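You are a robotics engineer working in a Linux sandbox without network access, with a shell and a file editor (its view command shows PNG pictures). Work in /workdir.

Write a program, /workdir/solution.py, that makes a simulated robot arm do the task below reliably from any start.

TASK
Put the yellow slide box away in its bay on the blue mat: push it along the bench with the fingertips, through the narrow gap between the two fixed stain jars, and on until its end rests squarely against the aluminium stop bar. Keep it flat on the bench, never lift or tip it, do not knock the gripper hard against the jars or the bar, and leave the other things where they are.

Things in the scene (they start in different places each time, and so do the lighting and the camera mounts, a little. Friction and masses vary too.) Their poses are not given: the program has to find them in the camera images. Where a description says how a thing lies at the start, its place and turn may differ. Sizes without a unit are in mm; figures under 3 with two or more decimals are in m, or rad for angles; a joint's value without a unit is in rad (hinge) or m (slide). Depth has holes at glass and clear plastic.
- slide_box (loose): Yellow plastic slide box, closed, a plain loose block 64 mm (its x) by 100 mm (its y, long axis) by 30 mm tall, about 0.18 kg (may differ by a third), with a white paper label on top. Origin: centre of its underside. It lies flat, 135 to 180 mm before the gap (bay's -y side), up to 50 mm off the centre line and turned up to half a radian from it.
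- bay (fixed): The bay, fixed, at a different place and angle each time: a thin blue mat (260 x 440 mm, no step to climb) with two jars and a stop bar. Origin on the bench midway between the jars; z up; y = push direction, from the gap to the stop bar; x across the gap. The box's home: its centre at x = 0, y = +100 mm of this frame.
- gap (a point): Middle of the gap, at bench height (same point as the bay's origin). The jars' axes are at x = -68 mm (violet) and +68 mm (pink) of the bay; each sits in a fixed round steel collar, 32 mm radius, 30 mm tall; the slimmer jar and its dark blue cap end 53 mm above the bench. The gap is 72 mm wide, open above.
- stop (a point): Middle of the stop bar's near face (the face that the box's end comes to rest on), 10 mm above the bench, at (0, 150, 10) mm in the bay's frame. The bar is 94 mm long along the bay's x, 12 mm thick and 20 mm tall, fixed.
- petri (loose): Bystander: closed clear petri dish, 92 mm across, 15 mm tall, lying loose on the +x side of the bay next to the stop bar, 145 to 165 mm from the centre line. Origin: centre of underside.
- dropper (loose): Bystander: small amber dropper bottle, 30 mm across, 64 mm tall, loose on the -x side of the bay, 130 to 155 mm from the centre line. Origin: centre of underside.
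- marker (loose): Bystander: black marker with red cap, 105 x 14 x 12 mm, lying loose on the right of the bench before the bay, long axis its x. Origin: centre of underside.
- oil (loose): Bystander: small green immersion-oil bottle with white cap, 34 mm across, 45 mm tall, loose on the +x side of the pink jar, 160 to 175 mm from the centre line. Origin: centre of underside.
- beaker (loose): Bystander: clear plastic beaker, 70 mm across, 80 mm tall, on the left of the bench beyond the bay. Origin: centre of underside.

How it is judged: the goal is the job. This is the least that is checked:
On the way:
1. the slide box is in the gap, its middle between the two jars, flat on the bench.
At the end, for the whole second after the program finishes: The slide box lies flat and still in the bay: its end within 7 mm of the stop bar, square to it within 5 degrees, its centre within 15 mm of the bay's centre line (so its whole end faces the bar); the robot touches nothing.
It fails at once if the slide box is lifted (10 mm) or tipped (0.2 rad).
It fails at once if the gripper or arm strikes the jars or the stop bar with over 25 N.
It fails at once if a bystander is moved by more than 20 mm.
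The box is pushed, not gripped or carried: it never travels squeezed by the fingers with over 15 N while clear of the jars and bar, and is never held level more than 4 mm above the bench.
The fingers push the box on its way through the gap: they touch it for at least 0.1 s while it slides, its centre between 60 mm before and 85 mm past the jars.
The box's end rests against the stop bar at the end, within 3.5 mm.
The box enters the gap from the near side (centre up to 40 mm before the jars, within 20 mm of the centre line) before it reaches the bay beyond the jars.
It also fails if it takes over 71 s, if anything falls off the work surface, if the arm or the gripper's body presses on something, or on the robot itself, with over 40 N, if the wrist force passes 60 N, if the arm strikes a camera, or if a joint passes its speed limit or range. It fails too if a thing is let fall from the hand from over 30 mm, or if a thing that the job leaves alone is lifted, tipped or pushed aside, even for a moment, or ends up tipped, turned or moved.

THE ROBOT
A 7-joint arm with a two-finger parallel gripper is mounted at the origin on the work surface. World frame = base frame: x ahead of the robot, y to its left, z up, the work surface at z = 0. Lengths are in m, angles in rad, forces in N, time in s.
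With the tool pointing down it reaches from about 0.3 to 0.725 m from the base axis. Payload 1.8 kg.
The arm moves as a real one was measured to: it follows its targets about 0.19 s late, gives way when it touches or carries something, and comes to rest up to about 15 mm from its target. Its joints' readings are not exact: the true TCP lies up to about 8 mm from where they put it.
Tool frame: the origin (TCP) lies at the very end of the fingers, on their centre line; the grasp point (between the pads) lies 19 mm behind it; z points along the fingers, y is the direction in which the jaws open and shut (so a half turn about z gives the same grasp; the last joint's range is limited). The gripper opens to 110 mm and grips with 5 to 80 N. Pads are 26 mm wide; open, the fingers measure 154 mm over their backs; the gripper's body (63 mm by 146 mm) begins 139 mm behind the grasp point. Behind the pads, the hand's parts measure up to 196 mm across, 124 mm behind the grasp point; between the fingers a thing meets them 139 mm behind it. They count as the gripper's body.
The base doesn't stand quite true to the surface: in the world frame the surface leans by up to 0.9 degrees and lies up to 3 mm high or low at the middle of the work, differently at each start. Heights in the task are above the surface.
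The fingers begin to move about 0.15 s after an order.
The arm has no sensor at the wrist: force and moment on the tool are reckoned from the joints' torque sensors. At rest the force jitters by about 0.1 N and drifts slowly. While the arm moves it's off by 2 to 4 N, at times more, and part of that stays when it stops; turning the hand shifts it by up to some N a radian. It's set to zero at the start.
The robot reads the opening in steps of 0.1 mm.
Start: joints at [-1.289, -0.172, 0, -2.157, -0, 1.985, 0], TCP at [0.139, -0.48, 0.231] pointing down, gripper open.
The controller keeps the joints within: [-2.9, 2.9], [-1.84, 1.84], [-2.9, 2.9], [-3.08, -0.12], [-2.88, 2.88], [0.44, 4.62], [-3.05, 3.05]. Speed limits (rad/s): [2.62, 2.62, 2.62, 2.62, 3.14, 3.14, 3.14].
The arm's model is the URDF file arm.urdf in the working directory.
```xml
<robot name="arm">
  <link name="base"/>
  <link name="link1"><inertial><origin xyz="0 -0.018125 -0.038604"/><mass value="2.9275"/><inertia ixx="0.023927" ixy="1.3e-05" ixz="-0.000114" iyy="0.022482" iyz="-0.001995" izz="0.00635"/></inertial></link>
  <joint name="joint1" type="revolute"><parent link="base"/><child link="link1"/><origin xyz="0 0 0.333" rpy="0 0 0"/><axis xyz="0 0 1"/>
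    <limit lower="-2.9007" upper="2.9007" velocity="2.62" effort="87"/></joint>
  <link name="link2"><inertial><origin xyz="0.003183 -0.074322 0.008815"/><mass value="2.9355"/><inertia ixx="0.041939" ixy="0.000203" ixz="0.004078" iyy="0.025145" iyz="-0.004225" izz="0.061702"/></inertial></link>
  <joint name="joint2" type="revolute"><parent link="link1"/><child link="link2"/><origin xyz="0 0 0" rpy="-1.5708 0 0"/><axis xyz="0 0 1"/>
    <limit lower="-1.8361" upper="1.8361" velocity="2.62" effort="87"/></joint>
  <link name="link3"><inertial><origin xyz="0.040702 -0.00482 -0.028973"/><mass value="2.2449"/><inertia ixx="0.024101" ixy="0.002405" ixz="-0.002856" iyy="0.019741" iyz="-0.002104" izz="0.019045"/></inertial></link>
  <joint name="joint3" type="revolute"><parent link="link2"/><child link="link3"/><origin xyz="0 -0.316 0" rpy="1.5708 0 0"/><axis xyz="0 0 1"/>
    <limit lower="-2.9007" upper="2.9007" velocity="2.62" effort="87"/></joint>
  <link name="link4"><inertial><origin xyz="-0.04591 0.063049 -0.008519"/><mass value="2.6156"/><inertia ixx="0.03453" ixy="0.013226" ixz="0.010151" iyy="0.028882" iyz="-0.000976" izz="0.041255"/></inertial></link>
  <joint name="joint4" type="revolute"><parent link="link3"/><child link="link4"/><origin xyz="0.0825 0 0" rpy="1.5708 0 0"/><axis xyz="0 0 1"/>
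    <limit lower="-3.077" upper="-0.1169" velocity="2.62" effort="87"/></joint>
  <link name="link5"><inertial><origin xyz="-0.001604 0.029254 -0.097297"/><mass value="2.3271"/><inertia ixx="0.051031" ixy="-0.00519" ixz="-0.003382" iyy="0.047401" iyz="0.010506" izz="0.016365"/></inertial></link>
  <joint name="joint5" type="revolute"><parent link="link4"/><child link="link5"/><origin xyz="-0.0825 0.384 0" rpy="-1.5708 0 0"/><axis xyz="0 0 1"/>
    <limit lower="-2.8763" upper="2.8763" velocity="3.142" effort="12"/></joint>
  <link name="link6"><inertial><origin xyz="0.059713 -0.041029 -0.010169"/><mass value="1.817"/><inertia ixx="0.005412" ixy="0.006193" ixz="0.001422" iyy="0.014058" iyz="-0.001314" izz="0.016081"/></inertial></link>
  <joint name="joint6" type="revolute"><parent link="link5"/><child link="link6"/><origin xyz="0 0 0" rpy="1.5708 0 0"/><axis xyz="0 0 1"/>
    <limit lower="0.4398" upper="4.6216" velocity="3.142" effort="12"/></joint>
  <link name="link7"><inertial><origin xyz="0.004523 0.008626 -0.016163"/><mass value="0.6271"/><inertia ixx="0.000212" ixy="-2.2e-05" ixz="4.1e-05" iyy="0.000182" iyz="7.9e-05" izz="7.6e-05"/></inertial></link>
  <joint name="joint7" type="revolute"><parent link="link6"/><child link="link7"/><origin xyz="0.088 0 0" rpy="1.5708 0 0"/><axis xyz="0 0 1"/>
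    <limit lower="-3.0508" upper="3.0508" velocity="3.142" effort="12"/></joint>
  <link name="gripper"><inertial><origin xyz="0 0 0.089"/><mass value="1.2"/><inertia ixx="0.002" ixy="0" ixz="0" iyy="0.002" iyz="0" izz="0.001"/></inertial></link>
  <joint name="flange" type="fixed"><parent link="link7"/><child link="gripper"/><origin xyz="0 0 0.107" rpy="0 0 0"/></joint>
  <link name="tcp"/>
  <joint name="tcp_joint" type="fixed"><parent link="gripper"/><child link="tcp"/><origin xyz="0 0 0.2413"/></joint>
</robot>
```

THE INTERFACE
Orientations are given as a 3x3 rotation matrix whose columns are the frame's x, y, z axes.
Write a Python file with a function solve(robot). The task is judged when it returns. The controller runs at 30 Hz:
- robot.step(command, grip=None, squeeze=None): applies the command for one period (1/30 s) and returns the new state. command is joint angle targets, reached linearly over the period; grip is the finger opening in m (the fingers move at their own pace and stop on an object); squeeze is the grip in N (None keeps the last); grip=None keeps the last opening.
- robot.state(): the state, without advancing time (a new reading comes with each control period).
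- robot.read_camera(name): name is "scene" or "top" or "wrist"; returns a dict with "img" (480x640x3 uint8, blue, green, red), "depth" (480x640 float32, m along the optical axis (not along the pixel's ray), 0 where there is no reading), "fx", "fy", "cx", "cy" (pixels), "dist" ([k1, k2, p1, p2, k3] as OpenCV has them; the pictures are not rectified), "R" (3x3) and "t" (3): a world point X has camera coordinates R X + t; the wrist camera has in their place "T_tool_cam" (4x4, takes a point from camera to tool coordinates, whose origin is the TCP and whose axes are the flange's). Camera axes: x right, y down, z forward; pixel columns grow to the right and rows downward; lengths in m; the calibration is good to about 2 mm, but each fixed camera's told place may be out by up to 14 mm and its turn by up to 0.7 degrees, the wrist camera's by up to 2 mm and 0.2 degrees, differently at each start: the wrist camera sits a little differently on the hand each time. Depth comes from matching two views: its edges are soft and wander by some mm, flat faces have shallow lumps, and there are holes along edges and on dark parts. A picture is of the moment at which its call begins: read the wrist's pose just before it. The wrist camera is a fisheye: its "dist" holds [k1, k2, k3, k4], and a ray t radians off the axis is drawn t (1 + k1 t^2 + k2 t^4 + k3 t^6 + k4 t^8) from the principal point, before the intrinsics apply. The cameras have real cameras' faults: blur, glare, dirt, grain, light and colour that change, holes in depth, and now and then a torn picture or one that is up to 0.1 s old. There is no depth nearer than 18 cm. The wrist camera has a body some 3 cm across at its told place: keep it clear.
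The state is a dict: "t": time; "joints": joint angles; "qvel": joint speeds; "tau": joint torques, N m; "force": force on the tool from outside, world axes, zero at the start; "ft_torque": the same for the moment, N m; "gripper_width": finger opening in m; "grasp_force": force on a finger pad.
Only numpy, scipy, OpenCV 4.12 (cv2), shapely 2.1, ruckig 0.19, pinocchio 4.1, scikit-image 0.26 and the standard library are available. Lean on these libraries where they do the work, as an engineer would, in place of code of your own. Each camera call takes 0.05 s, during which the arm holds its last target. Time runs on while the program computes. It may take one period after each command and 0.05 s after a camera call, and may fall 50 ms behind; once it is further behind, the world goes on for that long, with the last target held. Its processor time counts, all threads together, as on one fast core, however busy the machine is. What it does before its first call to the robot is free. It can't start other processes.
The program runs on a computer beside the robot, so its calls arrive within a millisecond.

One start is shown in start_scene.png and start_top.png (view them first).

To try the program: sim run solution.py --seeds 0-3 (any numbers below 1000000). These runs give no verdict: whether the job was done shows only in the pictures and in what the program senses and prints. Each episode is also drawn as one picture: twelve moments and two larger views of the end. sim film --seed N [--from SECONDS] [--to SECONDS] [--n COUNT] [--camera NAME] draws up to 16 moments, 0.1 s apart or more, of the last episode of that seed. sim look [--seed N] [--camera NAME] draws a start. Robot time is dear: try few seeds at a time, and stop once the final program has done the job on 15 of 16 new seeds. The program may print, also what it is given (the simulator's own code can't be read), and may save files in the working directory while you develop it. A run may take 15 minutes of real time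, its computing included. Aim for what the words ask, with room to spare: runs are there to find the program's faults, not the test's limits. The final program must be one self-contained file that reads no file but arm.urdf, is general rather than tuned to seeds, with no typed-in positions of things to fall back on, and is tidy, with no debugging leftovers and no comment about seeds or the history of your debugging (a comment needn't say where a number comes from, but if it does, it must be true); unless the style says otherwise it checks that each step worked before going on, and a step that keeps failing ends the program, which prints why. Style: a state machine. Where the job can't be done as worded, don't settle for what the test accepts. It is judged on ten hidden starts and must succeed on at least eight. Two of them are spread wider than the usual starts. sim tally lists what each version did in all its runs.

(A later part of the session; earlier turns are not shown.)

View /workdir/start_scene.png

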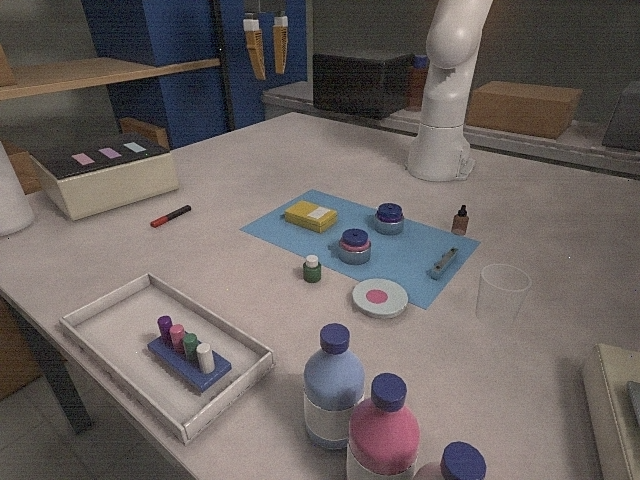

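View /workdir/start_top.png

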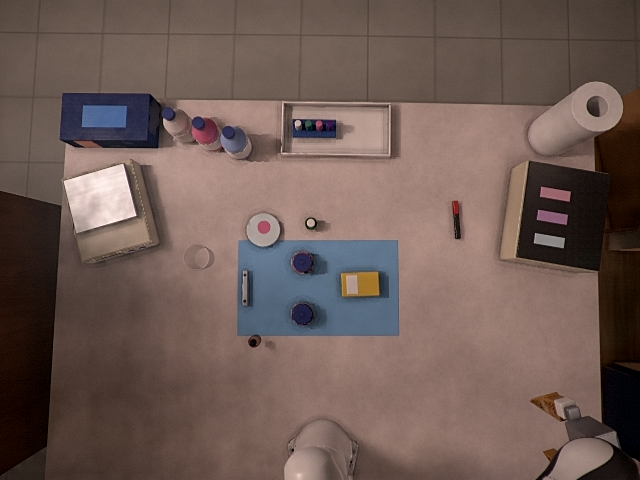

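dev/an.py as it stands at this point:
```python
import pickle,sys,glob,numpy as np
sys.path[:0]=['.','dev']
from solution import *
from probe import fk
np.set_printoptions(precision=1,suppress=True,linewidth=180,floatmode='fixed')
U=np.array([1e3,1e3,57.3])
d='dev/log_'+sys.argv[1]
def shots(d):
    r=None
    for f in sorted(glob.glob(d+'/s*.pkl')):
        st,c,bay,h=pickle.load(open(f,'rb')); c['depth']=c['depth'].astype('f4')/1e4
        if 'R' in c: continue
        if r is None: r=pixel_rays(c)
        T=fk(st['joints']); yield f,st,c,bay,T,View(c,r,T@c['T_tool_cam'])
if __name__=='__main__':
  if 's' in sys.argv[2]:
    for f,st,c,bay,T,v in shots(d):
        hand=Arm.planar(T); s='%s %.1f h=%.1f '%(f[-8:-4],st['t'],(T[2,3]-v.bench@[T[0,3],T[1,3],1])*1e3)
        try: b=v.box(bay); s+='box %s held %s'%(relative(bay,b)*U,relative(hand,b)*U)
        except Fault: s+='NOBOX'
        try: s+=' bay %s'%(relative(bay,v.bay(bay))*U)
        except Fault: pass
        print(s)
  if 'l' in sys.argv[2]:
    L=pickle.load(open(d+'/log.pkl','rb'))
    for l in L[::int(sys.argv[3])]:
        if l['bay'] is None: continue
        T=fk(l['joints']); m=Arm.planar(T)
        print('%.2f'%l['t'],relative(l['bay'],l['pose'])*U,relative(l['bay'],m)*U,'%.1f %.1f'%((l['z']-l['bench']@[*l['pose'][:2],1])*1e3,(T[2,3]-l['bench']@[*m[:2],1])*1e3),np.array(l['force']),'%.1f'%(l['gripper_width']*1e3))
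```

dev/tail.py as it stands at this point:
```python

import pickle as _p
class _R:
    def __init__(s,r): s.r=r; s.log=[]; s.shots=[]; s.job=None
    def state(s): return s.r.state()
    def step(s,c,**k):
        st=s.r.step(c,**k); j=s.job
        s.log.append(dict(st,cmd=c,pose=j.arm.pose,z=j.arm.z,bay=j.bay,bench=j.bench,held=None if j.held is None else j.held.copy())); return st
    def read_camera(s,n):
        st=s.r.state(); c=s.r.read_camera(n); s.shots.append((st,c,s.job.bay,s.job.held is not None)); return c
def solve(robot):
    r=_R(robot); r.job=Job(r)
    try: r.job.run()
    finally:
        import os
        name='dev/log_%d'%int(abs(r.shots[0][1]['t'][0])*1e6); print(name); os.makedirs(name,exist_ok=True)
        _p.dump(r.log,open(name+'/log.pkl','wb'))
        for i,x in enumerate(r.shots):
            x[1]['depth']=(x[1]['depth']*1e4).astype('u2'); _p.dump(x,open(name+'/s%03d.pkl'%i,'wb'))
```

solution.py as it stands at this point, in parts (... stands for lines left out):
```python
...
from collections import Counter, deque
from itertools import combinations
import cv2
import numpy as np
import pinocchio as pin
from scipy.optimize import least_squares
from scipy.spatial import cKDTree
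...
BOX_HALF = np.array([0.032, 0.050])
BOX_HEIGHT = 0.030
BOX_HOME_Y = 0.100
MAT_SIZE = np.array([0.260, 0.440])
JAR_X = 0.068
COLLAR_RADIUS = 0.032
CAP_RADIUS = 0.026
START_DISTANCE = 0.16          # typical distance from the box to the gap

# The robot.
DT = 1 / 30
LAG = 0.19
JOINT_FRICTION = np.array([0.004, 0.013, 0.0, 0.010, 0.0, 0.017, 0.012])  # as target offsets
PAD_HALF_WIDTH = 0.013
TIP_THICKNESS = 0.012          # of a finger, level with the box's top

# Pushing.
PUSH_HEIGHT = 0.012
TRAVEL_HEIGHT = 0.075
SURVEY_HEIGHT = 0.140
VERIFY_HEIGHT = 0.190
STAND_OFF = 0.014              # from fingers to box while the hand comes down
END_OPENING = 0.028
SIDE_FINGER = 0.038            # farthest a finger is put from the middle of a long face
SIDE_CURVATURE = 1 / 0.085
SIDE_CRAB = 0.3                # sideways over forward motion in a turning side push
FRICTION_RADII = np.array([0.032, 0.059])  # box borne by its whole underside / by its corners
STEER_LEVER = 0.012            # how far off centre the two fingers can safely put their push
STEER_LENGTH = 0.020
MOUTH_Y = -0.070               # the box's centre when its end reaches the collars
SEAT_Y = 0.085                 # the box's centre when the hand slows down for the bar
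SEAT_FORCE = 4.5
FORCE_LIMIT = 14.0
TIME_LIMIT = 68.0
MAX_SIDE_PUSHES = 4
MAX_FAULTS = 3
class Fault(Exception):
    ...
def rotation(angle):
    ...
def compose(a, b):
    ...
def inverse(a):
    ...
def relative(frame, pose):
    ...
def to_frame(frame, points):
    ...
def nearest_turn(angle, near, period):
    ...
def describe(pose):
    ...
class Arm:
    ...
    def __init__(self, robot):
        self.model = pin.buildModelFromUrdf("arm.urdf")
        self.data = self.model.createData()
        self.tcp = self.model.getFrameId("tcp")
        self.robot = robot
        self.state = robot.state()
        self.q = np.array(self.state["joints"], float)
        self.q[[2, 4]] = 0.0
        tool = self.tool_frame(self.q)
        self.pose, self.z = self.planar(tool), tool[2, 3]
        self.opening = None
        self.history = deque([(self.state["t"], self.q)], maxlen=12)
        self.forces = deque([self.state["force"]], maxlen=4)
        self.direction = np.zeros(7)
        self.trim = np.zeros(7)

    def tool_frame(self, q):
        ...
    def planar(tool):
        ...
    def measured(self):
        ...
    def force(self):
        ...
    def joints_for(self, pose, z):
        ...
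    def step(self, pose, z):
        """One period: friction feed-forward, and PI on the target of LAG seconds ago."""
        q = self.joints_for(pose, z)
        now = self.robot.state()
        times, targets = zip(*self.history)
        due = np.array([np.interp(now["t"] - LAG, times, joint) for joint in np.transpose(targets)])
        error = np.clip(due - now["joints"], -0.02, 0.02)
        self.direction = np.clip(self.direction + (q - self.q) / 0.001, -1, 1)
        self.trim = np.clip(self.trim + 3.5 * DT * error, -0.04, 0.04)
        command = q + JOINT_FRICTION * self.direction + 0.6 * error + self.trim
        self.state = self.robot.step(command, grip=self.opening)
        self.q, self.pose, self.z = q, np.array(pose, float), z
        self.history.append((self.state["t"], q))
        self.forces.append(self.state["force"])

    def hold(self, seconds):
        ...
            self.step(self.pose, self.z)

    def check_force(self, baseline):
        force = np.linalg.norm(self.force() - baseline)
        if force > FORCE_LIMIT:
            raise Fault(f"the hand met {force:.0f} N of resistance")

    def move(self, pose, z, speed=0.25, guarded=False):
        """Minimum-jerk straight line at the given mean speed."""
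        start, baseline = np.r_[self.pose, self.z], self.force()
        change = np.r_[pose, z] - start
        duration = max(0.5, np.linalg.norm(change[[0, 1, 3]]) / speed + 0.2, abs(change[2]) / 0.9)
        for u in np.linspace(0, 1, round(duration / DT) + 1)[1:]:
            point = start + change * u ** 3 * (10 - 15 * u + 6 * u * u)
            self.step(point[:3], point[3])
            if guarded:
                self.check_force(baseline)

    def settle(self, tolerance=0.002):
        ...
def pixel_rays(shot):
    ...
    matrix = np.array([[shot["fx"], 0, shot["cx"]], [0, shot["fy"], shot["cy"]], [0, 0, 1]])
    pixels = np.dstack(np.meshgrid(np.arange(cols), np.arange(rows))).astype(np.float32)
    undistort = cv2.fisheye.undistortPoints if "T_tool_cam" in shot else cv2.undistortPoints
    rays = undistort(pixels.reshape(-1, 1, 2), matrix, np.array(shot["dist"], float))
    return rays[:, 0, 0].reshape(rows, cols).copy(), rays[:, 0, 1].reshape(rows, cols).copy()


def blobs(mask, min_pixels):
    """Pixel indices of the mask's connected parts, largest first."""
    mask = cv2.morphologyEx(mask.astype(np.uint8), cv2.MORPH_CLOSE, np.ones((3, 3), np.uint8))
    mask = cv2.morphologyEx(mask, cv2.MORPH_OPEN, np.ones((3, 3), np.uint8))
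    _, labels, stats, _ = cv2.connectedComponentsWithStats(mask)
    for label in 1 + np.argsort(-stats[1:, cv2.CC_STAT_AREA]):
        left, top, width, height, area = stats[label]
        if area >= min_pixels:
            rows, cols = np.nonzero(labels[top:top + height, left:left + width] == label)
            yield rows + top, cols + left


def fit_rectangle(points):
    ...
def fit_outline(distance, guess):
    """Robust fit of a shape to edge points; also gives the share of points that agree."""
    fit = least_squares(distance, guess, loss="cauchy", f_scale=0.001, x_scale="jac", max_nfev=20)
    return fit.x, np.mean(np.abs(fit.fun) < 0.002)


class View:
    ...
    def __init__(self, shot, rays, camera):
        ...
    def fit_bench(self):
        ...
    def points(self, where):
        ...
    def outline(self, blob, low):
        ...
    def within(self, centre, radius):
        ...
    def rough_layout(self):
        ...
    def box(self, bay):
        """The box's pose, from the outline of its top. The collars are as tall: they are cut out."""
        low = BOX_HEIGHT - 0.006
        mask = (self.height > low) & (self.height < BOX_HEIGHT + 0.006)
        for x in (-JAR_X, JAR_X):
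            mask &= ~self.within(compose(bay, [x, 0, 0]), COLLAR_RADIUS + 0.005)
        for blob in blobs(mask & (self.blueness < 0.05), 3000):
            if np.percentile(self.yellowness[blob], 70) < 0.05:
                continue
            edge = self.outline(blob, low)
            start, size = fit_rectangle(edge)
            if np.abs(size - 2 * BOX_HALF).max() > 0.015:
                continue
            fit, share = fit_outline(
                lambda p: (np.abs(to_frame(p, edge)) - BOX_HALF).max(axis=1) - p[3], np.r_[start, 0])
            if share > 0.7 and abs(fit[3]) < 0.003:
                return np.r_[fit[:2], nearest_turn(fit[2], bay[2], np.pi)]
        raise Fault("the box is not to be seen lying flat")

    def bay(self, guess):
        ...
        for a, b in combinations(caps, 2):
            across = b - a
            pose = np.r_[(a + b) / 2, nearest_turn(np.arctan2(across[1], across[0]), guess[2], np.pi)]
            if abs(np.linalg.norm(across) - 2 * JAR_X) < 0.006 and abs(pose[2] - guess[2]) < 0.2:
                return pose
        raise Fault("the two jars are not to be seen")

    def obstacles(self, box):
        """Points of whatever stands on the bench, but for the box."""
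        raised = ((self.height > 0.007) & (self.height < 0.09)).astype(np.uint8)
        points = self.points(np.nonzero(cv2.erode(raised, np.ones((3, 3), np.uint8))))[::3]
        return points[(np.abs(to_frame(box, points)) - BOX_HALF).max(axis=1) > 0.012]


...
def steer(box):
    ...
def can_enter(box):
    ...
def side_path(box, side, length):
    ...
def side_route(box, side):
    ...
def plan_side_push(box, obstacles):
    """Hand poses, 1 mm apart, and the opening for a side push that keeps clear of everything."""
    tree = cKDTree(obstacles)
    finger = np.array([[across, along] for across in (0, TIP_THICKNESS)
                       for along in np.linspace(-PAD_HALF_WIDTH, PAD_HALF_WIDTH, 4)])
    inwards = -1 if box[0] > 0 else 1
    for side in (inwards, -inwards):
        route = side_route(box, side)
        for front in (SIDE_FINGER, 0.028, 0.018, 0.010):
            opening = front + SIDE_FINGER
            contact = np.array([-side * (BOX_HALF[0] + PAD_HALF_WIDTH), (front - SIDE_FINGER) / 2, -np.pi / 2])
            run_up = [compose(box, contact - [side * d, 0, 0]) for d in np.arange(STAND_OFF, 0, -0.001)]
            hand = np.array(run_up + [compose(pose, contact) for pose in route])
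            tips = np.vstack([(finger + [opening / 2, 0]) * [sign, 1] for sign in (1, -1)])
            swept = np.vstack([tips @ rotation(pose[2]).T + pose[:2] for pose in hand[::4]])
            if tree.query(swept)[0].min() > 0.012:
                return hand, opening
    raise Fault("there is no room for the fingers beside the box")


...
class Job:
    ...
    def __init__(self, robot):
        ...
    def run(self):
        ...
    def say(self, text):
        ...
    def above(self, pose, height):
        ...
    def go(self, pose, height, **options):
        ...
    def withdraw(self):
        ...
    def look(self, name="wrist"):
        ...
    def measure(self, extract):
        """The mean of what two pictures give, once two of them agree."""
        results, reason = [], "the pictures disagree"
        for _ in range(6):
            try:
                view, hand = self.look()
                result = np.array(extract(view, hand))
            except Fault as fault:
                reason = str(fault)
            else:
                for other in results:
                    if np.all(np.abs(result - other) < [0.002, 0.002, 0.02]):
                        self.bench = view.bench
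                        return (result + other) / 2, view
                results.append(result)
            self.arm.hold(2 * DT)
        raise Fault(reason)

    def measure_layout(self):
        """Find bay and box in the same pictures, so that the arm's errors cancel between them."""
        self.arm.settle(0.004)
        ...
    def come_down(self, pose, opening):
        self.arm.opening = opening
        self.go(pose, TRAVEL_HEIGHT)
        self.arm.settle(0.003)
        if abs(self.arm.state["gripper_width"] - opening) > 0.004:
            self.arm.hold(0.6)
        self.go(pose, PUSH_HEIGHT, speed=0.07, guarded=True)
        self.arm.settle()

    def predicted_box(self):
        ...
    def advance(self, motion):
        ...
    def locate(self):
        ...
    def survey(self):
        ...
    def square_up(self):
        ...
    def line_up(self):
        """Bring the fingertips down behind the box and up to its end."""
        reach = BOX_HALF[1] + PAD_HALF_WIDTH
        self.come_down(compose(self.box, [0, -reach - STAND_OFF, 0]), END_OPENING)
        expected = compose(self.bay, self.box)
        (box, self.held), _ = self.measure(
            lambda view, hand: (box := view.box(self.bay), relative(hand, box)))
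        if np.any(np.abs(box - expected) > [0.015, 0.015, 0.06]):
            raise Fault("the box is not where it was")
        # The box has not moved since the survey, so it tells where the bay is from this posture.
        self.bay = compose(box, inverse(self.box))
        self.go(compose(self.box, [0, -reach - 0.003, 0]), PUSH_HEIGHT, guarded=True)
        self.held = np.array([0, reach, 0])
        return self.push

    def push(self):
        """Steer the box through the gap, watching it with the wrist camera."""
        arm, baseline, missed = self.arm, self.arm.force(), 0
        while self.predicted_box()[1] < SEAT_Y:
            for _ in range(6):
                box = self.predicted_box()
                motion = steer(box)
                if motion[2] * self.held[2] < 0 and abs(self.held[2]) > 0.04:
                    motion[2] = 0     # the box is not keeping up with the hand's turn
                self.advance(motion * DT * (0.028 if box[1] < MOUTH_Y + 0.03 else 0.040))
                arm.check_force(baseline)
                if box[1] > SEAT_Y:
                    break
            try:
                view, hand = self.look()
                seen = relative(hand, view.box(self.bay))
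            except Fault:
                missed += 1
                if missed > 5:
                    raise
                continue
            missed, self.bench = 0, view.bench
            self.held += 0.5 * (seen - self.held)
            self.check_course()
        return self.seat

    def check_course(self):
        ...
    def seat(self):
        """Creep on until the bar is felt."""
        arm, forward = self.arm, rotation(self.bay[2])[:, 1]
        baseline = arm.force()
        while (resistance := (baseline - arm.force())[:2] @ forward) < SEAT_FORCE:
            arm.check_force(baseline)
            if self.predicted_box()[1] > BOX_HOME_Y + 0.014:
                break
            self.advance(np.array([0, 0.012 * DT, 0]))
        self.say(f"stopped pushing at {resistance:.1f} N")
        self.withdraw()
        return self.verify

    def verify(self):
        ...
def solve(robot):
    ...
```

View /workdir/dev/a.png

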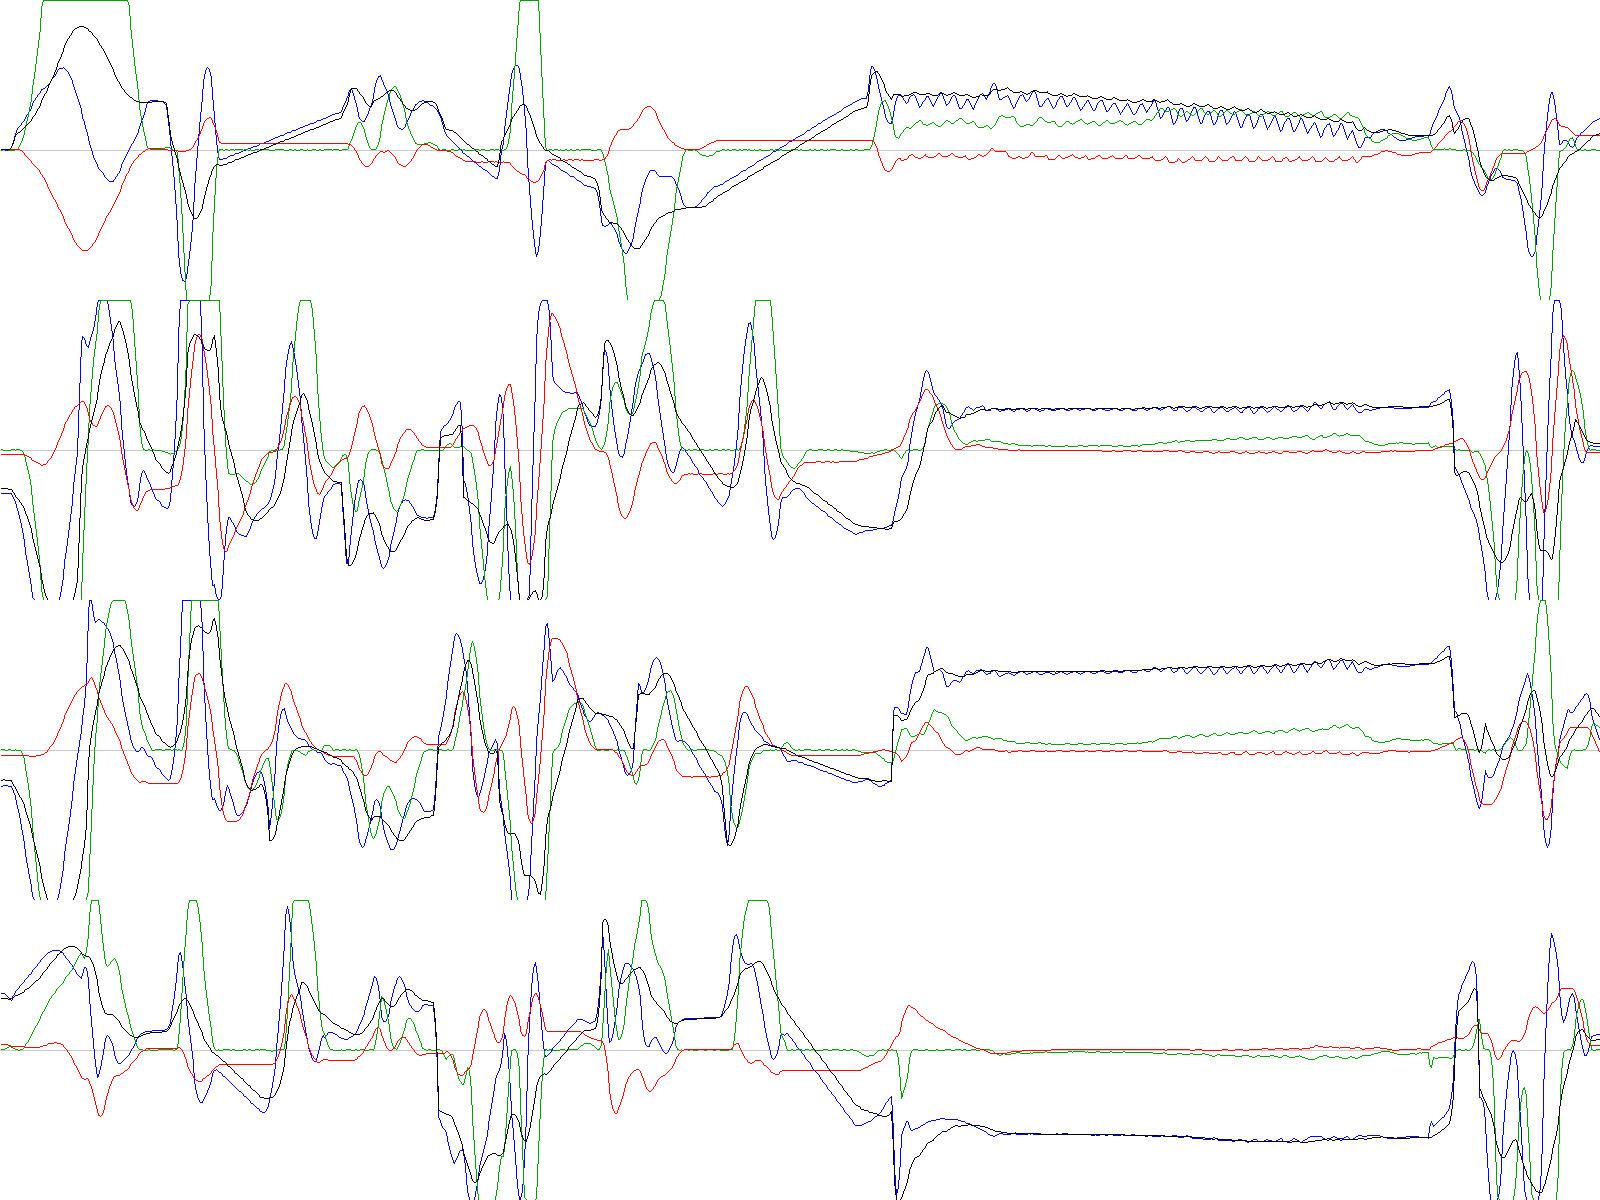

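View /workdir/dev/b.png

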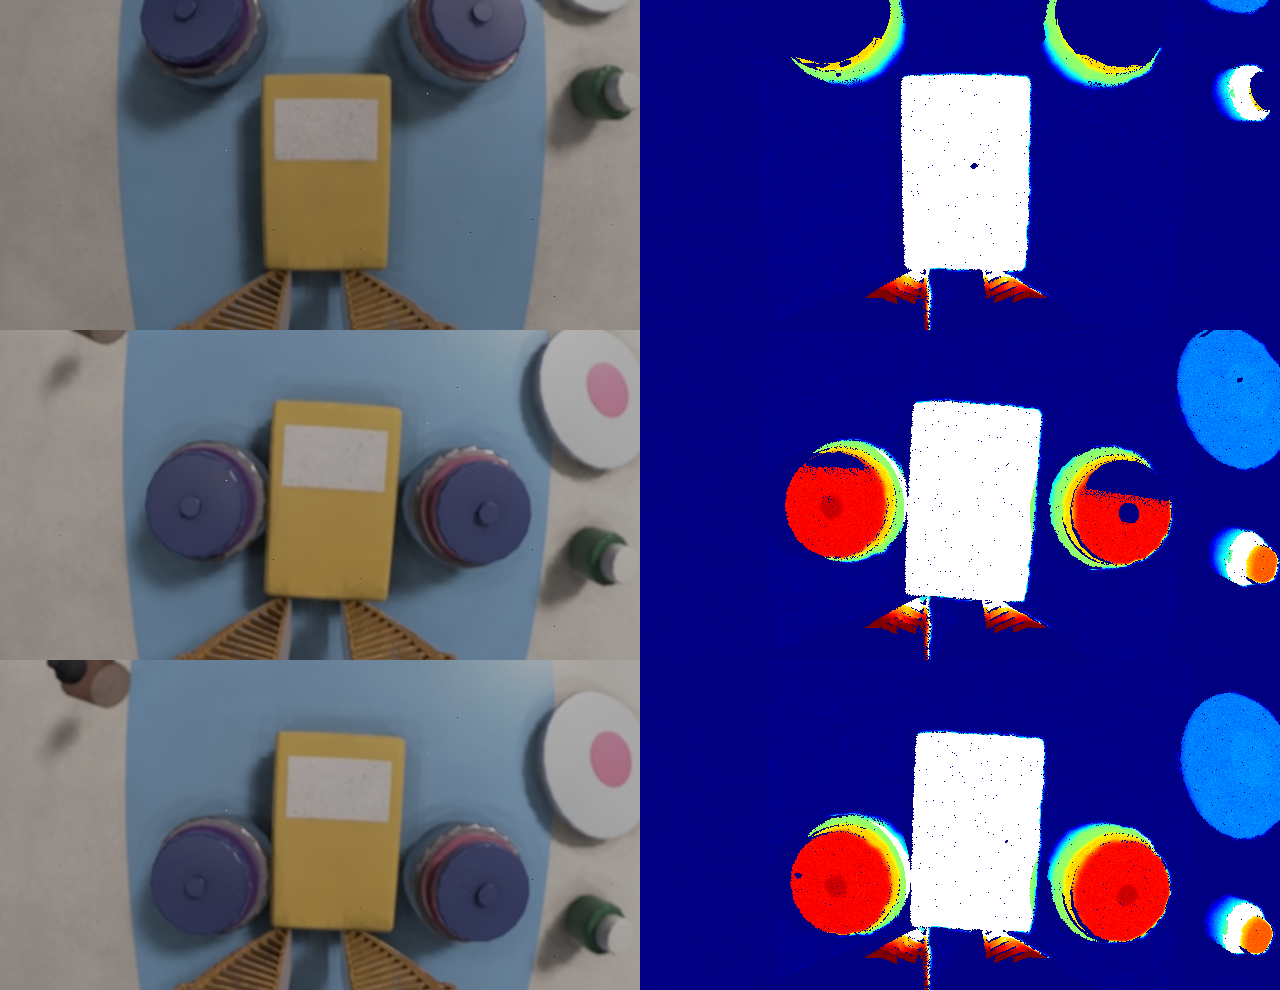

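```bash
cd /workdir; python - <<'E'
s=open('solution.py').read()
def rep(a,b):
    global s
    assert s.count(a)==1,(a,s.count(a)); s=s.replace(a,b)
rep('''        self.direction = np.clip(self.direction + (q - self.q) / 0.001, -1, 1)
        self.trim = np.clip(self.trim + 3.5 * DT * error, -0.04, 0.04)
        command = q + JOINT_FRICTION * self.direction + 0.6 * error + self.trim
''','''        # The integral takes up a joint's friction first, and counts for little in fast motion.
        speed = (q - self.q) / DT
        wanted = self.friction + 3.5 * DT * error / (1 + (speed / 0.2) ** 2)
        held = np.clip(wanted, -JOINT_FRICTION, JOINT_FRICTION)
        self.trim = np.clip(self.trim + wanted - held, -0.04, 0.04)
        self.friction = np.clip(held + 12 * (q - self.q), -JOINT_FRICTION, JOINT_FRICTION)
        command = q + self.friction + self.trim + 0.6 * error
''')
rep("self.direction = np.zeros(7)","self.friction = np.zeros(7)")
rep("[0.004, 0.013, 0.0, 0.010, 0.0, 0.017, 0.012]","[0.007, 0.015, 0.0, 0.014, 0.0, 0.020, 0.013]")
rep("speed=0.25, guarded","speed=0.2, guarded")
rep("duration = max(0.5, np.linalg.norm(change[[0, 1, 3]]) / speed + 0.2, abs(change[2]) / 0.9)","duration = 0.6 + max(np.linalg.norm(change[[0, 1, 3]]) / speed, abs(change[2]) / 1.0)")
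rep("PUSH_HEIGHT, speed=0.07,","PUSH_HEIGHT, speed=0.05,")
rep("PUSH_HEIGHT = 0.012","PUSH_HEIGHT = 0.013")
rep("TRAVEL_HEIGHT = 0.075","TRAVEL_HEIGHT = 0.080")
rep("PAD_HALF_WIDTH = 0.013\n","PAD_HALF_WIDTH = 0.013\nTIP_HALF_WIDTH = 0.010         # the fingers are narrower than the pads where they meet the box\n")
rep("contact = np.array([-side * (BOX_HALF[0] + PAD_HALF_WIDTH)","contact = np.array([-side * (BOX_HALF[0] + TIP_HALF_WIDTH)")
rep("reach = BOX_HALF[1] + PAD_HALF_WIDTH","reach = BOX_HALF[1] + TIP_HALF_WIDTH")
rep("STAND_OFF = 0.014 ","STAND_OFF = 0.018 ")
rep('''def blobs(mask, min_pixels):
    """Pixel indices of the mask's connected parts, largest first."""
    mask = cv2.morphologyEx(mask.astype(np.uint8), cv2.MORPH_CLOSE, np.ones((3, 3), np.uint8))
    mask = cv2.morphologyEx(mask, cv2.MORPH_OPEN, np.ones((3, 3), np.uint8))
''','''def blobs(mask, min_pixels, min_width=3):
    """Pixel indices of the mask's connected parts, largest first, holes filled and slivers shed."""
    mask = cv2.morphologyEx(mask.astype(np.uint8), cv2.MORPH_CLOSE, np.ones((3, 3), np.uint8))
    cv2.drawContours(mask, cv2.findContours(mask, cv2.RETR_EXTERNAL, cv2.CHAIN_APPROX_SIMPLE)[0], -1, 1, -1)
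    mask = cv2.morphologyEx(mask, cv2.MORPH_OPEN, np.ones((min_width, min_width), np.uint8))
''')
rep("blobs(mask & (self.blueness < 0.05), 3000)","blobs(mask & (self.blueness < 0.05), 3000, 15)")
rep('''    def obstacles(self, box):''','''    def centre_line(self, bay):
        """The bay's pose, corrected sideways and in angle by the mat's two long edges."""
        origin, (c, s) = bay.tolist(), rotation(bay[2])[:, 0].tolist()
        outwards = np.abs((self.x - origin[0]) * c + (self.y - origin[1]) * s) - float(MAT_SIZE[0] / 2)
        strip = (np.abs(self.height) < 0.005) & (np.abs(outwards) < 0.02)
        inner, outer = self.blueness[strip & (outwards < 0)], self.blueness[strip & (outwards > 0)]
        if min(len(inner), len(outer)) > 1000:
            blue = self.blueness > (np.median(inner) + np.median(outer)) / 2
            rim = cv2.morphologyEx(blue.astype(np.uint8), cv2.MORPH_GRADIENT, np.ones((3, 3), np.uint8))
            edge = to_frame(bay, self.points(np.nonzero(strip & (rim > 0)))[::3])
            if min(np.sum(edge[:, 0] < 0), np.sum(edge[:, 0] > 0)) > 40:
                fit, share = fit_outline(
                    lambda p: np.abs(to_frame(np.array([p[0], 0, p[1]]), edge)[:, 0]) - p[2],
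                    [0, 0, MAT_SIZE[0] / 2])
                if share > 0.6 and abs(fit[2] - MAT_SIZE[0] / 2) < 0.004 and abs(fit[1]) < 0.05:
                    return compose(bay, [fit[0], 0, fit[1]])
        raise Fault("the mat's edges are not to be seen")

    def obstacles(self, box):''')
open('solution.py','w').write(s)
t=open('dev/an.py').read()
t=t.replace("        print(s)","""        import time; t0=time.time()
        try: s+=' MAT %s %.3f'%(relative(bay,v.centre_line(bay))*U,time.time()-t0)
        except Fault: s+=' NOMAT'
        print(s)""")
open('dev/an.py','w').write(t)
E
python dev/an.py 15975 s; python dev/an.py 3143 s
```

```text
s001 2.9 h=136.9 box [   3.6 -151.0  -24.6] held [70.2 65.3 65.4] bay [-9.0 -4.5  1.1] MAT [-9.0  0.0  1.1] 0.022
s002 3.0 h=137.0 box [   3.6 -151.0  -24.5] held [70.2 65.3 65.5] bay [-9.2 -4.7  1.1] MAT [-9.0  0.0  1.1] 0.023
s003 10.9 h=139.9 box [  -8.7 -136.9  -10.6] held [62.6 56.9 79.6] bay [ 1.9  0.5 -0.1] MAT [ 2.4  0.0 -0.0] 0.019
s004 11.1 h=139.9 box [ -10.4 -137.4  -11.1] held [63.6 53.0 79.0] bay [-0.1  0.2 -0.1] MAT [0.4 0.0 0.0] 0.013
s005 16.0 h=14.3 box [ -13.9 -138.5  -10.6] held [-6.0 75.5  0.4] MAT [-1.5  0.0 -0.5] 0.014
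s006 16.1 h=14.4 box [ -13.9 -138.3  -10.6] held [-5.9 75.7  0.4] MAT [-4.2  0.0  0.3] 0.027
s007 16.9 h=13.4 box [ -10.0 -137.6  -11.0] held [ 1.0 63.9 -0.4] MAT [0.4 0.0 0.1] 0.014
s008 17.1 h=15.6 box [  -9.7 -137.3  -10.5] held [ 2.0 59.8 -1.8] MAT [0.7 0.0 0.1] 0.014
s009 17.4 h=17.2 box [  -8.7 -132.4   -7.1] held [ 1.0 59.4 -0.5] MAT [ 1.2  0.0 -0.0] 0.013
s010 17.6 h=14.7 box [  -7.0 -127.1   -5.0] held [ 0.0 59.5 -0.0] MAT [1.4 0.0 0.0] 0.015
s011 17.9 h=12.1 box [  -5.7 -121.6   -3.7] held [-0.5 59.5 -0.1] MAT [1.5 0.0 0.0] 0.015
s012 18.1 h=12.3 box [  -4.4 -115.7   -2.9] held [-0.6 59.5 -0.3] MAT [ 1.8 -0.0  0.0] 0.014
s013 18.4 h=12.4 box [  -3.2 -110.5   -2.1] held [-0.5 59.6 -0.2] MAT [ 2.0 -0.0  0.0] 0.024
s014 18.6 h=12.2 box [  -2.0 -106.2   -1.3] held [-0.6 59.5  0.0] MAT [ 2.1 -0.0  0.0] 0.018
s015 18.9 h=12.1 box [ -1.4 -99.8  -1.1] held [-0.5 59.5 -0.2] MAT [2.1 0.0 0.1] 0.018
s016 19.1 h=12.0 box [ -1.2 -93.9  -0.8] held [-0.5 59.4 -0.2] MAT [2.3 0.0 0.1] 0.016
s017 19.4 h=11.9 box [ -0.9 -88.7  -0.7] held [-0.5 59.5 -0.2] MAT [2.5 0.0 0.0] 0.018
s018 19.6 h=11.9 box [ -0.7 -82.8  -0.2] held [-0.5 59.3  0.1] MAT [ 2.7 -0.0  0.0] 0.016
s019 19.9 h=11.9 box [ -0.7 -77.2  -0.2] held [-0.6 59.4  0.0] MAT [ 2.7 -0.0  0.1] 0.016
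s020 20.1 h=11.9 box [ -0.5 -71.7  -0.3] held [-0.5 59.4 -0.2] MAT [ 3.0  0.0 -0.0] 0.019
s021 20.4 h=11.9 box [ -0.3 -65.9  -0.0] held [-0.5 59.4  0.0] MAT [ 3.1 -0.0  0.1] 0.023
s022 20.6 h=11.8 box [ -0.3 -60.4  -0.1] held [-0.5 59.5 -0.1] MAT [ 3.3  0.0 -0.0] 0.017
s023 20.9 h=11.8 box [ -0.3 -54.8  -0.0] held [-0.7 59.3 -0.1] MAT [3.4 0.0 0.0] 0.019
s024 21.1 h=11.8 box [ -0.2 -49.1   0.0] held [-0.6 59.5 -0.0] MAT [ 3.6  0.0 -0.0] 0.018
s025 21.4 h=11.8 box [ -0.1 -43.5  -0.2] held [-0.5 59.5 -0.2] MAT [ 3.6 -0.0  0.1] 0.018
s026 21.6 h=11.8 box [ -0.1 -37.4  -0.2] held [-0.5 59.4 -0.2] MAT [3.8 0.0 0.0] 0.018
s027 21.9 h=11.8 box [ -0.2 -29.2   0.0] held [-0.6 59.4 -0.1] MAT [4.0 0.0 0.1] 0.018
s028 22.1 h=11.8 box [ -0.0 -21.1   0.2] held [-0.5 59.4  0.1] MAT [4.2 0.0 0.0] 0.020
s029 22.4 h=11.8 box [  0.0 -13.3  -0.0] held [-0.6 59.4 -0.1] bay [3.8 0.2 0.1] MAT [4.4 0.0 0.1] 0.021
s030 22.6 h=11.9 box [ 0.2 -4.9 -0.1] held [-0.5 59.6 -0.3] bay [4.1 0.4 0.1] MAT [ 4.6 -0.0  0.1] 0.021
s031 22.9 h=11.9 box [ 0.4  2.8 -0.4] held [-0.3 59.4 -0.5] bay [4.3 0.5 0.1] MAT [ 4.8 -0.0  0.0] 0.021
s032 23.1 h=11.8 box [ 0.6 10.9 -0.3] held [-0.1 59.5 -0.5] bay [ 4.5  1.0 -0.1] MAT [ 5.0 -0.0  0.1] 0.020
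s033 23.4 h=11.8 box [ 0.6 18.8  0.2] held [ 0.1 59.3 -0.0] bay [ 4.7  1.1 -0.0] MAT [ 5.1 -0.0  0.1] 0.021
s034 23.6 h=11.8 box [ 0.8 26.6  0.1] held [ 0.4 59.3 -0.2] bay [ 4.9  1.2 -0.0] NOMAT
s035 23.9 h=11.8 box [ 0.9 34.9 -0.1] held [ 0.8 59.5 -0.4] bay [ 5.1  1.2 -0.1] MAT [ 5.5 -0.0  0.0] 0.019
s036 24.1 h=11.9 box [ 1.0 42.8  0.1] held [ 1.1 59.3 -0.3] bay [ 5.3  1.5 -0.2] MAT [5.7 0.0 0.1] 0.017
s037 24.4 h=11.8 box [ 1.1 50.7  0.2] held [ 1.3 59.3 -0.2] MAT [6.0 0.0 0.1] 0.020
s038 24.6 h=11.8 box [ 0.8 58.7  0.2] held [ 1.6 59.3 -0.2] MAT [ 6.2 -0.0  0.1] 0.017
s039 24.9 h=11.8 box [ 0.4 66.6  0.2] held [ 1.5 59.1 -0.2] bay [ 5.6  2.1 -0.3] NOMAT
s040 25.1 h=11.8 box [ 0.5 74.8  0.3] held [ 1.5 59.5 -0.1] MAT [ 6.6 -0.0  0.1] 0.020
s041 25.3 h=11.8 box [ 0.4 80.8  0.2] held [ 1.6 59.4 -0.1] MAT [6.8 0.0 0.1] 0.018
s042 29.8 h=188.1 box [ 4.0 96.0 -0.4] held [  7.3 116.3  -0.8] bay [ 8.4 -4.9 -0.5] MAT [ 9.0 -0.0 -0.5] 0.016
s043 29.9 h=190.5 box [ 3.9 95.6 -0.2] held [  4.9 115.3  -0.6] bay [ 8.6 -4.7 -0.4] MAT [ 9.0  0.0 -0.4] 0.019
s001 2.6 h=138.3 box [ -38.1 -136.8  -18.0] held [54.7 24.1 71.9] bay [-1.8 23.6  1.4] MAT [-0.4  0.0  1.3] 0.014
s002 2.8 h=138.8 box [ -38.3 -136.8  -17.8] held [54.6 23.8 72.1] bay [-1.9 23.8  1.5] MAT [-0.6 -0.0  1.3] 0.015
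s003 11.3 h=142.6 box [   0.4 -168.6   -0.2] held [87.8 81.7 90.2] bay [ 0.5  0.3 -0.1] MAT [ 1.3  0.0 -0.2] 0.017
s004 11.5 h=141.6 box [   0.4 -168.5   -0.2] held [87.8 80.4 90.1] bay [ 0.4  0.1 -0.1] MAT [ 1.2 -0.0 -0.1] 0.016
s005 16.0 h=14.5 box [  -2.6 -169.2    0.2] held [-4.5 77.5  0.5] MAT [-3.4 -0.0  0.4] 0.021
s006 16.1 h=14.3 box [  -2.6 -169.5    0.4] held [-4.1 77.1  0.7] MAT [-3.2  0.0  0.3] 0.018
s007 16.9 h=16.5 box [   0.4 -168.8   -0.2] held [ 2.4 62.2  0.5] MAT [ 1.0  0.0 -0.1] 0.014
s008 17.1 h=14.8 box [   0.6 -166.8   -0.3] held [ 3.8 61.0  0.1] MAT [ 1.9 -0.0 -0.3] 0.016
s009 17.4 h=14.7 box [   2.8 -161.4   -0.2] held [ 2.7 61.0  0.0] MAT [ 1.9  0.0 -0.3] 0.016
s010 17.6 h=12.0 box [   3.0 -156.0   -0.4] held [ 3.2 61.0 -0.1] MAT [ 2.1  0.0 -0.3] 0.016
s011 17.9 h=10.1 box [   2.8 -151.2   -0.2] held [ 3.4 61.1  0.0] MAT [ 2.3  0.0 -0.3] 0.017
s012 18.1 h=10.0 box [   2.7 -144.8   -0.3] held [ 3.5 61.3 -0.2] MAT [ 2.3 -0.0 -0.2] 0.017
s013 18.4 h=11.2 box [   1.9 -139.3   -0.2] held [ 4.0 60.9 -0.1] MAT [ 2.6 -0.0 -0.2] 0.019
s014 18.6 h=11.7 box [   1.4 -133.9   -0.1] held [ 4.0 61.1 -0.1] MAT [ 2.8 -0.0 -0.3] 0.020
s015 18.9 h=11.7 box [   1.3 -128.2   -0.1] held [ 4.0 61.1 -0.1] MAT [ 2.9 -0.0 -0.3] 0.021
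s016 19.1 h=11.7 box [   0.9 -122.4    0.1] held [ 4.0 61.2  0.1] MAT [ 3.1 -0.0 -0.3] 0.020
s017 19.4 h=11.7 box [   0.5 -117.0   -0.0] held [ 4.0 61.0 -0.1] MAT [ 3.3 -0.0 -0.3] 0.021
s018 19.6 h=11.7 box [   0.4 -111.1    0.1] held [ 4.0 61.2  0.1] MAT [ 3.4 -0.0 -0.2] 0.021
s019 19.9 h=11.7 box [   0.3 -105.7    0.2] held [ 4.0 61.1  0.2] MAT [ 3.6 -0.0 -0.2] 0.021
s020 20.1 h=11.8 box [   0.2 -100.2    0.2] held [ 4.0 61.0  0.2] MAT [ 3.7 -0.0 -0.2] 0.022
s021 20.4 h=11.8 box [  0.1 -94.5  -0.0] held [ 4.0 61.1 -0.0] MAT [ 4.0 -0.0 -0.3] 0.023
s022 20.6 h=11.9 box [  0.0 -88.9   0.1] held [ 4.0 61.1  0.1] MAT [ 4.1 -0.0 -0.3] 0.022
s023 20.9 h=11.8 box [  0.0 -83.5  -0.2] held [ 4.0 61.0 -0.2] MAT [ 4.4 -0.0 -0.3] 0.019
s024 21.1 h=11.9 box [ -0.0 -77.7  -0.0] held [ 4.0 61.1 -0.0] MAT [ 4.4 -0.0 -0.2] 0.017
s025 21.4 h=11.9 box [ -0.1 -72.3   0.1] held [ 4.0 60.9  0.1] MAT [ 4.6 -0.0 -0.3] 0.013
s026 21.6 h=11.9 box [ -0.0 -66.6   0.0] held [ 4.0 61.0 -0.0] MAT [ 4.8 -0.0 -0.2] 0.025
s027 21.9 h=11.9 box [ -0.1 -60.9   0.0] held [ 4.0 61.2  0.0] MAT [ 5.0  0.0 -0.2] 0.019
s028 22.1 h=11.9 box [ -0.1 -55.2   0.1] held [ 4.0 61.2  0.1] NOMAT
s029 22.4 h=11.9 box [  0.3 -49.9  -0.3] held [ 4.3 61.0 -0.3] MAT [ 5.4  0.0 -0.3] 0.019
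s030 22.6 h=11.9 box [  0.4 -43.8  -0.4] held [ 4.4 61.4 -0.4] MAT [ 5.4  0.0 -0.2] 0.018
s031 22.9 h=11.9 box [  0.5 -38.2  -0.4] held [ 4.5 61.1 -0.4] MAT [ 5.9 -0.0 -0.4] 0.017
s032 23.1 h=11.9 box [  0.5 -30.1  -0.5] held [ 4.5 61.2 -0.6] MAT [ 6.0 -0.0 -0.3] 0.017
s033 23.4 h=11.9 box [  0.8 -21.7  -0.9] held [ 5.1 61.3 -1.1] MAT [ 6.3  0.0 -0.3] 0.018
s034 23.6 h=11.9 box [  1.1 -14.1  -1.6] held [ 5.5 61.3 -1.8] NOMAT
s035 23.9 h=11.9 box [ 1.6 -5.6 -1.8] held [ 6.0 61.6 -2.2] NOMAT
s036 24.1 h=11.9 box [ 2.0  2.6 -2.9] held [ 6.7 61.9 -3.6] bay [ 6.1  2.4 -0.4] MAT [ 6.8  0.0 -0.2] 0.018
s037 24.4 h=12.0 box [ 2.4 10.5 -3.2] held [ 7.2 61.9 -4.2] bay [ 6.0  4.8 -0.5] MAT [ 6.9  0.0 -0.2] 0.016
s038 24.6 h=11.8 box [ 3.1 18.5 -2.6] held [ 8.5 61.7 -3.6] bay [ 6.5  3.2 -0.4] MAT [ 7.4 -0.0 -0.2] 0.016
s039 24.9 h=11.8 box [ 3.2 26.4 -2.2] held [ 8.8 61.6 -3.2] bay [ 6.8  3.4 -0.2] MAT [ 7.7 -0.0 -0.1] 0.019
s040 25.1 h=11.7 box [ 3.1 34.3 -1.6] held [ 8.9 61.5 -2.7] bay [ 7.0  3.4 -0.3] MAT [ 7.8 -0.0 -0.1] 0.015
s041 25.4 h=11.6 box [ 3.1 41.8 -0.8] held [ 9.0 61.0 -1.8] bay [ 7.2  3.6 -0.4] MAT [ 8.0 -0.0 -0.1] 0.018
s042 25.6 h=12.2 box [ 3.8 48.7  0.7] held [ 8.2 61.2 -0.4] MAT [ 8.2  0.0 -0.1] 0.017
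s043 29.0 h=139.3 box [ 2.1 51.9  0.2] held [-136.5   66.3   90.8] bay [ 4.3  0.6 -0.6] MAT [ 5.0 -0.0 -0.6] 0.020
s044 29.1 h=139.3 box [ 2.1 52.1  0.4] held [-136.7   66.2   91.0] bay [ 4.4  0.6 -0.6] MAT [ 5.1  0.0 -0.6] 0.020
s045 33.5 h=10.6 box [-0.6 54.4  1.9] held [ 0.3 80.0  0.5] bay [2.6 2.7 0.3] MAT [3.7 0.0 0.6] 0.017
s046 33.6 h=10.4 box [-0.5 54.6  2.0] held [ 0.8 80.2  0.6] bay [2.7 2.7 0.3] MAT [3.6 0.0 0.5] 0.015
s047 34.4 h=14.0 box [-2.2 51.7  1.3] held [ 1.8 63.6  0.2] bay [ 0.7 -0.1 -0.2] MAT [1.5 0.0 0.1] 0.014
s048 34.6 h=14.4 box [-1.5 54.7  0.9] held [ 1.3 61.1  0.1] bay [ 0.8  0.3 -0.2] MAT [1.8 0.0 0.1] 0.020
s049 34.9 h=14.7 box [-0.6 63.3  0.5] held [ 1.5 60.9  0.1] bay [ 1.1  0.5 -0.0] MAT [1.8 0.0 0.1] 0.020
s050 35.1 h=14.0 box [-1.2 72.1  0.0] held [ 1.5 61.0 -0.2] bay [ 1.2  0.8 -0.4] MAT [2.2 0.0 0.1] 0.016
s051 35.4 h=12.7 box [-1.1 78.9  0.1] held [ 1.6 61.0 -0.1] MAT [ 2.3  0.0 -0.0] 0.017
s052 39.8 h=188.1 box [ 0.9 92.8 -1.1] held [  4.9 111.9  -1.5] bay [ 0.6 -7.4 -0.5] MAT [ 2.0 -0.0 -0.6] 0.017
s053 40.0 h=189.9 box [ 0.8 92.4 -0.2] held [  2.7 112.4  -0.5] bay [ 0.7 -7.3 -0.4] MAT [ 1.9  0.0 -0.5] 0.016
```

```bash
cd /workdir; python - <<'E'
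s=open('solution.py').read()
def rep(a,b):
    global s
    assert s.count(a)==1,(a,s.count(a)); s=s.replace(a,b)
rep('''    fit = least_squares(distance, guess, loss="cauchy", f_scale=0.001, x_scale="jac", max_nfev=20)
''','''    fit = least_squares(distance, guess, x_scale="jac", max_nfev=4)
    fit = least_squares(distance, fit.x, loss="soft_l1", f_scale=0.002, x_scale="jac", max_nfev=8)
    fit = least_squares(distance, fit.x, loss="cauchy", f_scale=0.001, x_scale="jac", max_nfev=12)
''')
rep('''    fit = least_squares(distance, guess, x_scale="jac", max_nfev=4)
    fit = least_squares(distance, fit.x, loss="soft_l1", f_scale=0.002, x_scale="jac", max_nfev=8)
    fit = least_squares(distance, fit.x, loss="cauchy", f_scale=0.001, x_scale="jac", max_nfev=12)
    return fit.x, np.mean(np.abs(fit.fun) < 0.002)''','''    for loss, scale in (("soft_l1", 0.003), ("cauchy", 0.001)):
        fit = least_squares(distance, guess, loss=loss, f_scale=scale, ftol=1e-4, gtol=None, max_nfev=20)
        guess = fit.x
    return fit.x, np.mean(np.abs(fit.fun) < 0.002)''')
rep('''        arm, baseline, missed = self.arm, self.arm.force(), 0
''','''        arm, baseline, missed = self.arm, self.arm.force(), 0
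''')
rep('''                seen = relative(hand, view.box(self.bay))
            except Fault:
                missed += 1
                if missed > 5:
                    raise
                continue
            missed, self.bench = 0, view.bench
            self.held += 0.5 * (seen - self.held)
''','''                self.bench = view.bench
                self.held += 0.5 * (relative(hand, view.box(self.bay)) - self.held)
                self.bay += 0.5 * (view.centre_line(self.bay) - self.bay)
                missed = 0
            except Fault:
                missed += 1
                if missed > 8:
                    raise
''')
rep("BOX_HOME_Y + 0.014","BOX_HOME_Y + 0.018")
open('solution.py','w').write(s)
E
sed -i "s/bay=j.bay,/bay=None if j.bay is None else j.bay.copy(),/; s/(st,c,s.job.bay,/(st,c,None if s.job.bay is None else s.job.bay.copy(),/" dev/tail.py
python dev/an.py 15975 s | awk 'NR<9||/NO/||NR>32'; python dev/an.py 3143 s| awk 'NR<9||/NO/||NR>48'
```

```text
s001 2.9 h=136.9 box [   3.6 -151.0  -24.6] held [70.2 65.3 65.4] bay [-9.0 -4.5  1.1] MAT [-9.0 -0.0  1.1] 0.018
s002 3.0 h=137.0 box [   3.6 -151.0  -24.5] held [70.2 65.3 65.5] bay [-9.2 -4.7  1.1] MAT [-9.0  0.0  1.1] 0.017
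s003 10.9 h=139.9 box [  -8.7 -136.9  -10.6] held [62.6 56.9 79.6] bay [ 1.9  0.5 -0.1] MAT [ 2.4  0.0 -0.0] 0.013
s004 11.1 h=139.9 box [ -10.4 -137.4  -11.1] held [63.6 53.0 79.0] bay [-0.1  0.2 -0.1] MAT [0.4 0.0 0.0] 0.012
s005 16.0 h=14.3 box [ -13.9 -138.5  -10.6] held [-6.0 75.5  0.4] MAT [-4.0  0.0  0.3] 0.013
s006 16.1 h=14.4 box [ -13.9 -138.3  -10.6] held [-5.9 75.7  0.4] MAT [-4.2  0.0  0.3] 0.015
s007 16.9 h=13.4 box [ -10.0 -137.6  -11.0] held [ 1.0 63.9 -0.4] MAT [0.4 0.0 0.1] 0.014
s008 17.1 h=15.6 box [  -9.7 -137.3  -10.5] held [ 2.0 59.8 -1.8] MAT [0.7 0.0 0.1] 0.013
s033 23.4 h=11.8 box [ 0.6 18.8  0.2] held [ 0.1 59.3 -0.0] bay [ 4.7  1.1 -0.0] MAT [5.1 0.0 0.1] 0.016
s034 23.6 h=11.8 box [ 0.8 26.6  0.1] held [ 0.4 59.3 -0.2] bay [ 4.9  1.2 -0.0] MAT [5.3 0.0 0.1] 0.021
s035 23.9 h=11.8 box [ 0.9 34.9 -0.1] held [ 0.8 59.5 -0.4] bay [ 5.1  1.2 -0.1] MAT [ 5.5 -0.0  0.0] 0.017
s036 24.1 h=11.9 box [ 1.0 42.8  0.1] held [ 1.1 59.3 -0.3] bay [ 5.3  1.5 -0.2] MAT [5.7 0.0 0.1] 0.018
s037 24.4 h=11.8 box [ 1.1 50.7  0.2] held [ 1.3 59.3 -0.2] MAT [6.0 0.0 0.1] 0.019
s038 24.6 h=11.8 box [ 0.8 58.7  0.2] held [ 1.6 59.3 -0.2] MAT [6.2 0.0 0.1] 0.020
s039 24.9 h=11.8 box [ 0.4 66.6  0.2] held [ 1.5 59.1 -0.2] bay [ 5.6  2.1 -0.3] MAT [ 6.4 -0.0  0.1] 0.020
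s040 25.1 h=11.8 box [ 0.5 74.8  0.3] held [ 1.5 59.5 -0.1] bay [ 5.5  2.7 -0.5] MAT [6.6 0.0 0.1] 0.021
s041 25.3 h=11.8 box [ 0.4 80.8  0.2] held [ 1.6 59.4 -0.1] MAT [6.8 0.0 0.1] 0.021
s042 29.8 h=188.1 box [ 4.0 96.0 -0.4] held [  7.3 116.3  -0.8] bay [ 8.4 -4.9 -0.5] MAT [ 9.0 -0.0 -0.5] 0.021
s043 29.9 h=190.5 box [ 3.9 95.6 -0.2] held [  4.9 115.3  -0.6] bay [ 8.6 -4.7 -0.4] MAT [ 9.0  0.0 -0.4] 0.021
s001 2.6 h=138.3 box [ -38.1 -136.8  -18.0] held [54.7 24.1 71.9] bay [-1.8 23.6  1.4] MAT [-0.4  0.0  1.3] 0.016
s002 2.8 h=138.8 box [ -38.3 -136.8  -17.8] held [54.6 23.8 72.1] bay [-1.9 23.8  1.5] MAT [-0.6 -0.0  1.3] 0.016
s003 11.3 h=142.6 box [   0.4 -168.6   -0.2] held [87.8 81.7 90.2] bay [ 0.5  0.3 -0.1] MAT [ 1.3 -0.0 -0.2] 0.014
s004 11.5 h=141.6 box [   0.4 -168.5   -0.2] held [87.8 80.4 90.1] bay [ 0.4  0.1 -0.1] MAT [ 1.2 -0.0 -0.1] 0.013
s005 16.0 h=14.5 box [  -2.6 -169.2    0.2] held [-4.5 77.5  0.5] MAT [-3.4  0.0  0.4] 0.016
s006 16.1 h=14.3 box [  -2.6 -169.5    0.4] held [-4.1 77.1  0.7] MAT [-3.2  0.0  0.3] 0.020
s007 16.9 h=16.5 box [   0.4 -168.8   -0.2] held [ 2.4 62.2  0.5] MAT [ 1.0  0.0 -0.1] 0.016
s008 17.1 h=14.8 box [   0.6 -166.8   -0.3] held [ 3.8 61.0  0.1] MAT [ 1.9 -0.0 -0.3] 0.021
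s049 34.9 h=14.7 box [-0.6 63.3  0.5] held [ 1.5 60.9  0.1] bay [ 1.1  0.5 -0.0] MAT [ 1.8 -0.0  0.1] 0.016
s050 35.1 h=14.0 box [-1.2 72.1  0.0] held [ 1.5 61.0 -0.2] bay [ 1.2  0.8 -0.4] MAT [2.2 0.0 0.1] 0.017
s051 35.4 h=12.7 box [-1.1 78.9  0.1] held [ 1.6 61.0 -0.1] bay [ 1.2  1.5 -0.9] MAT [ 2.3  0.0 -0.0] 0.019
s052 39.8 h=188.1 box [ 0.9 92.8 -1.1] held [  4.9 111.9  -1.5] bay [ 0.6 -7.4 -0.5] MAT [ 2.0  0.0 -0.6] 0.018
s053 40.0 h=189.9 box [ 0.8 92.4 -0.2] held [  2.7 112.4  -0.5] bay [ 0.7 -7.3 -0.4] MAT [ 1.9  0.0 -0.5] 0.018
```

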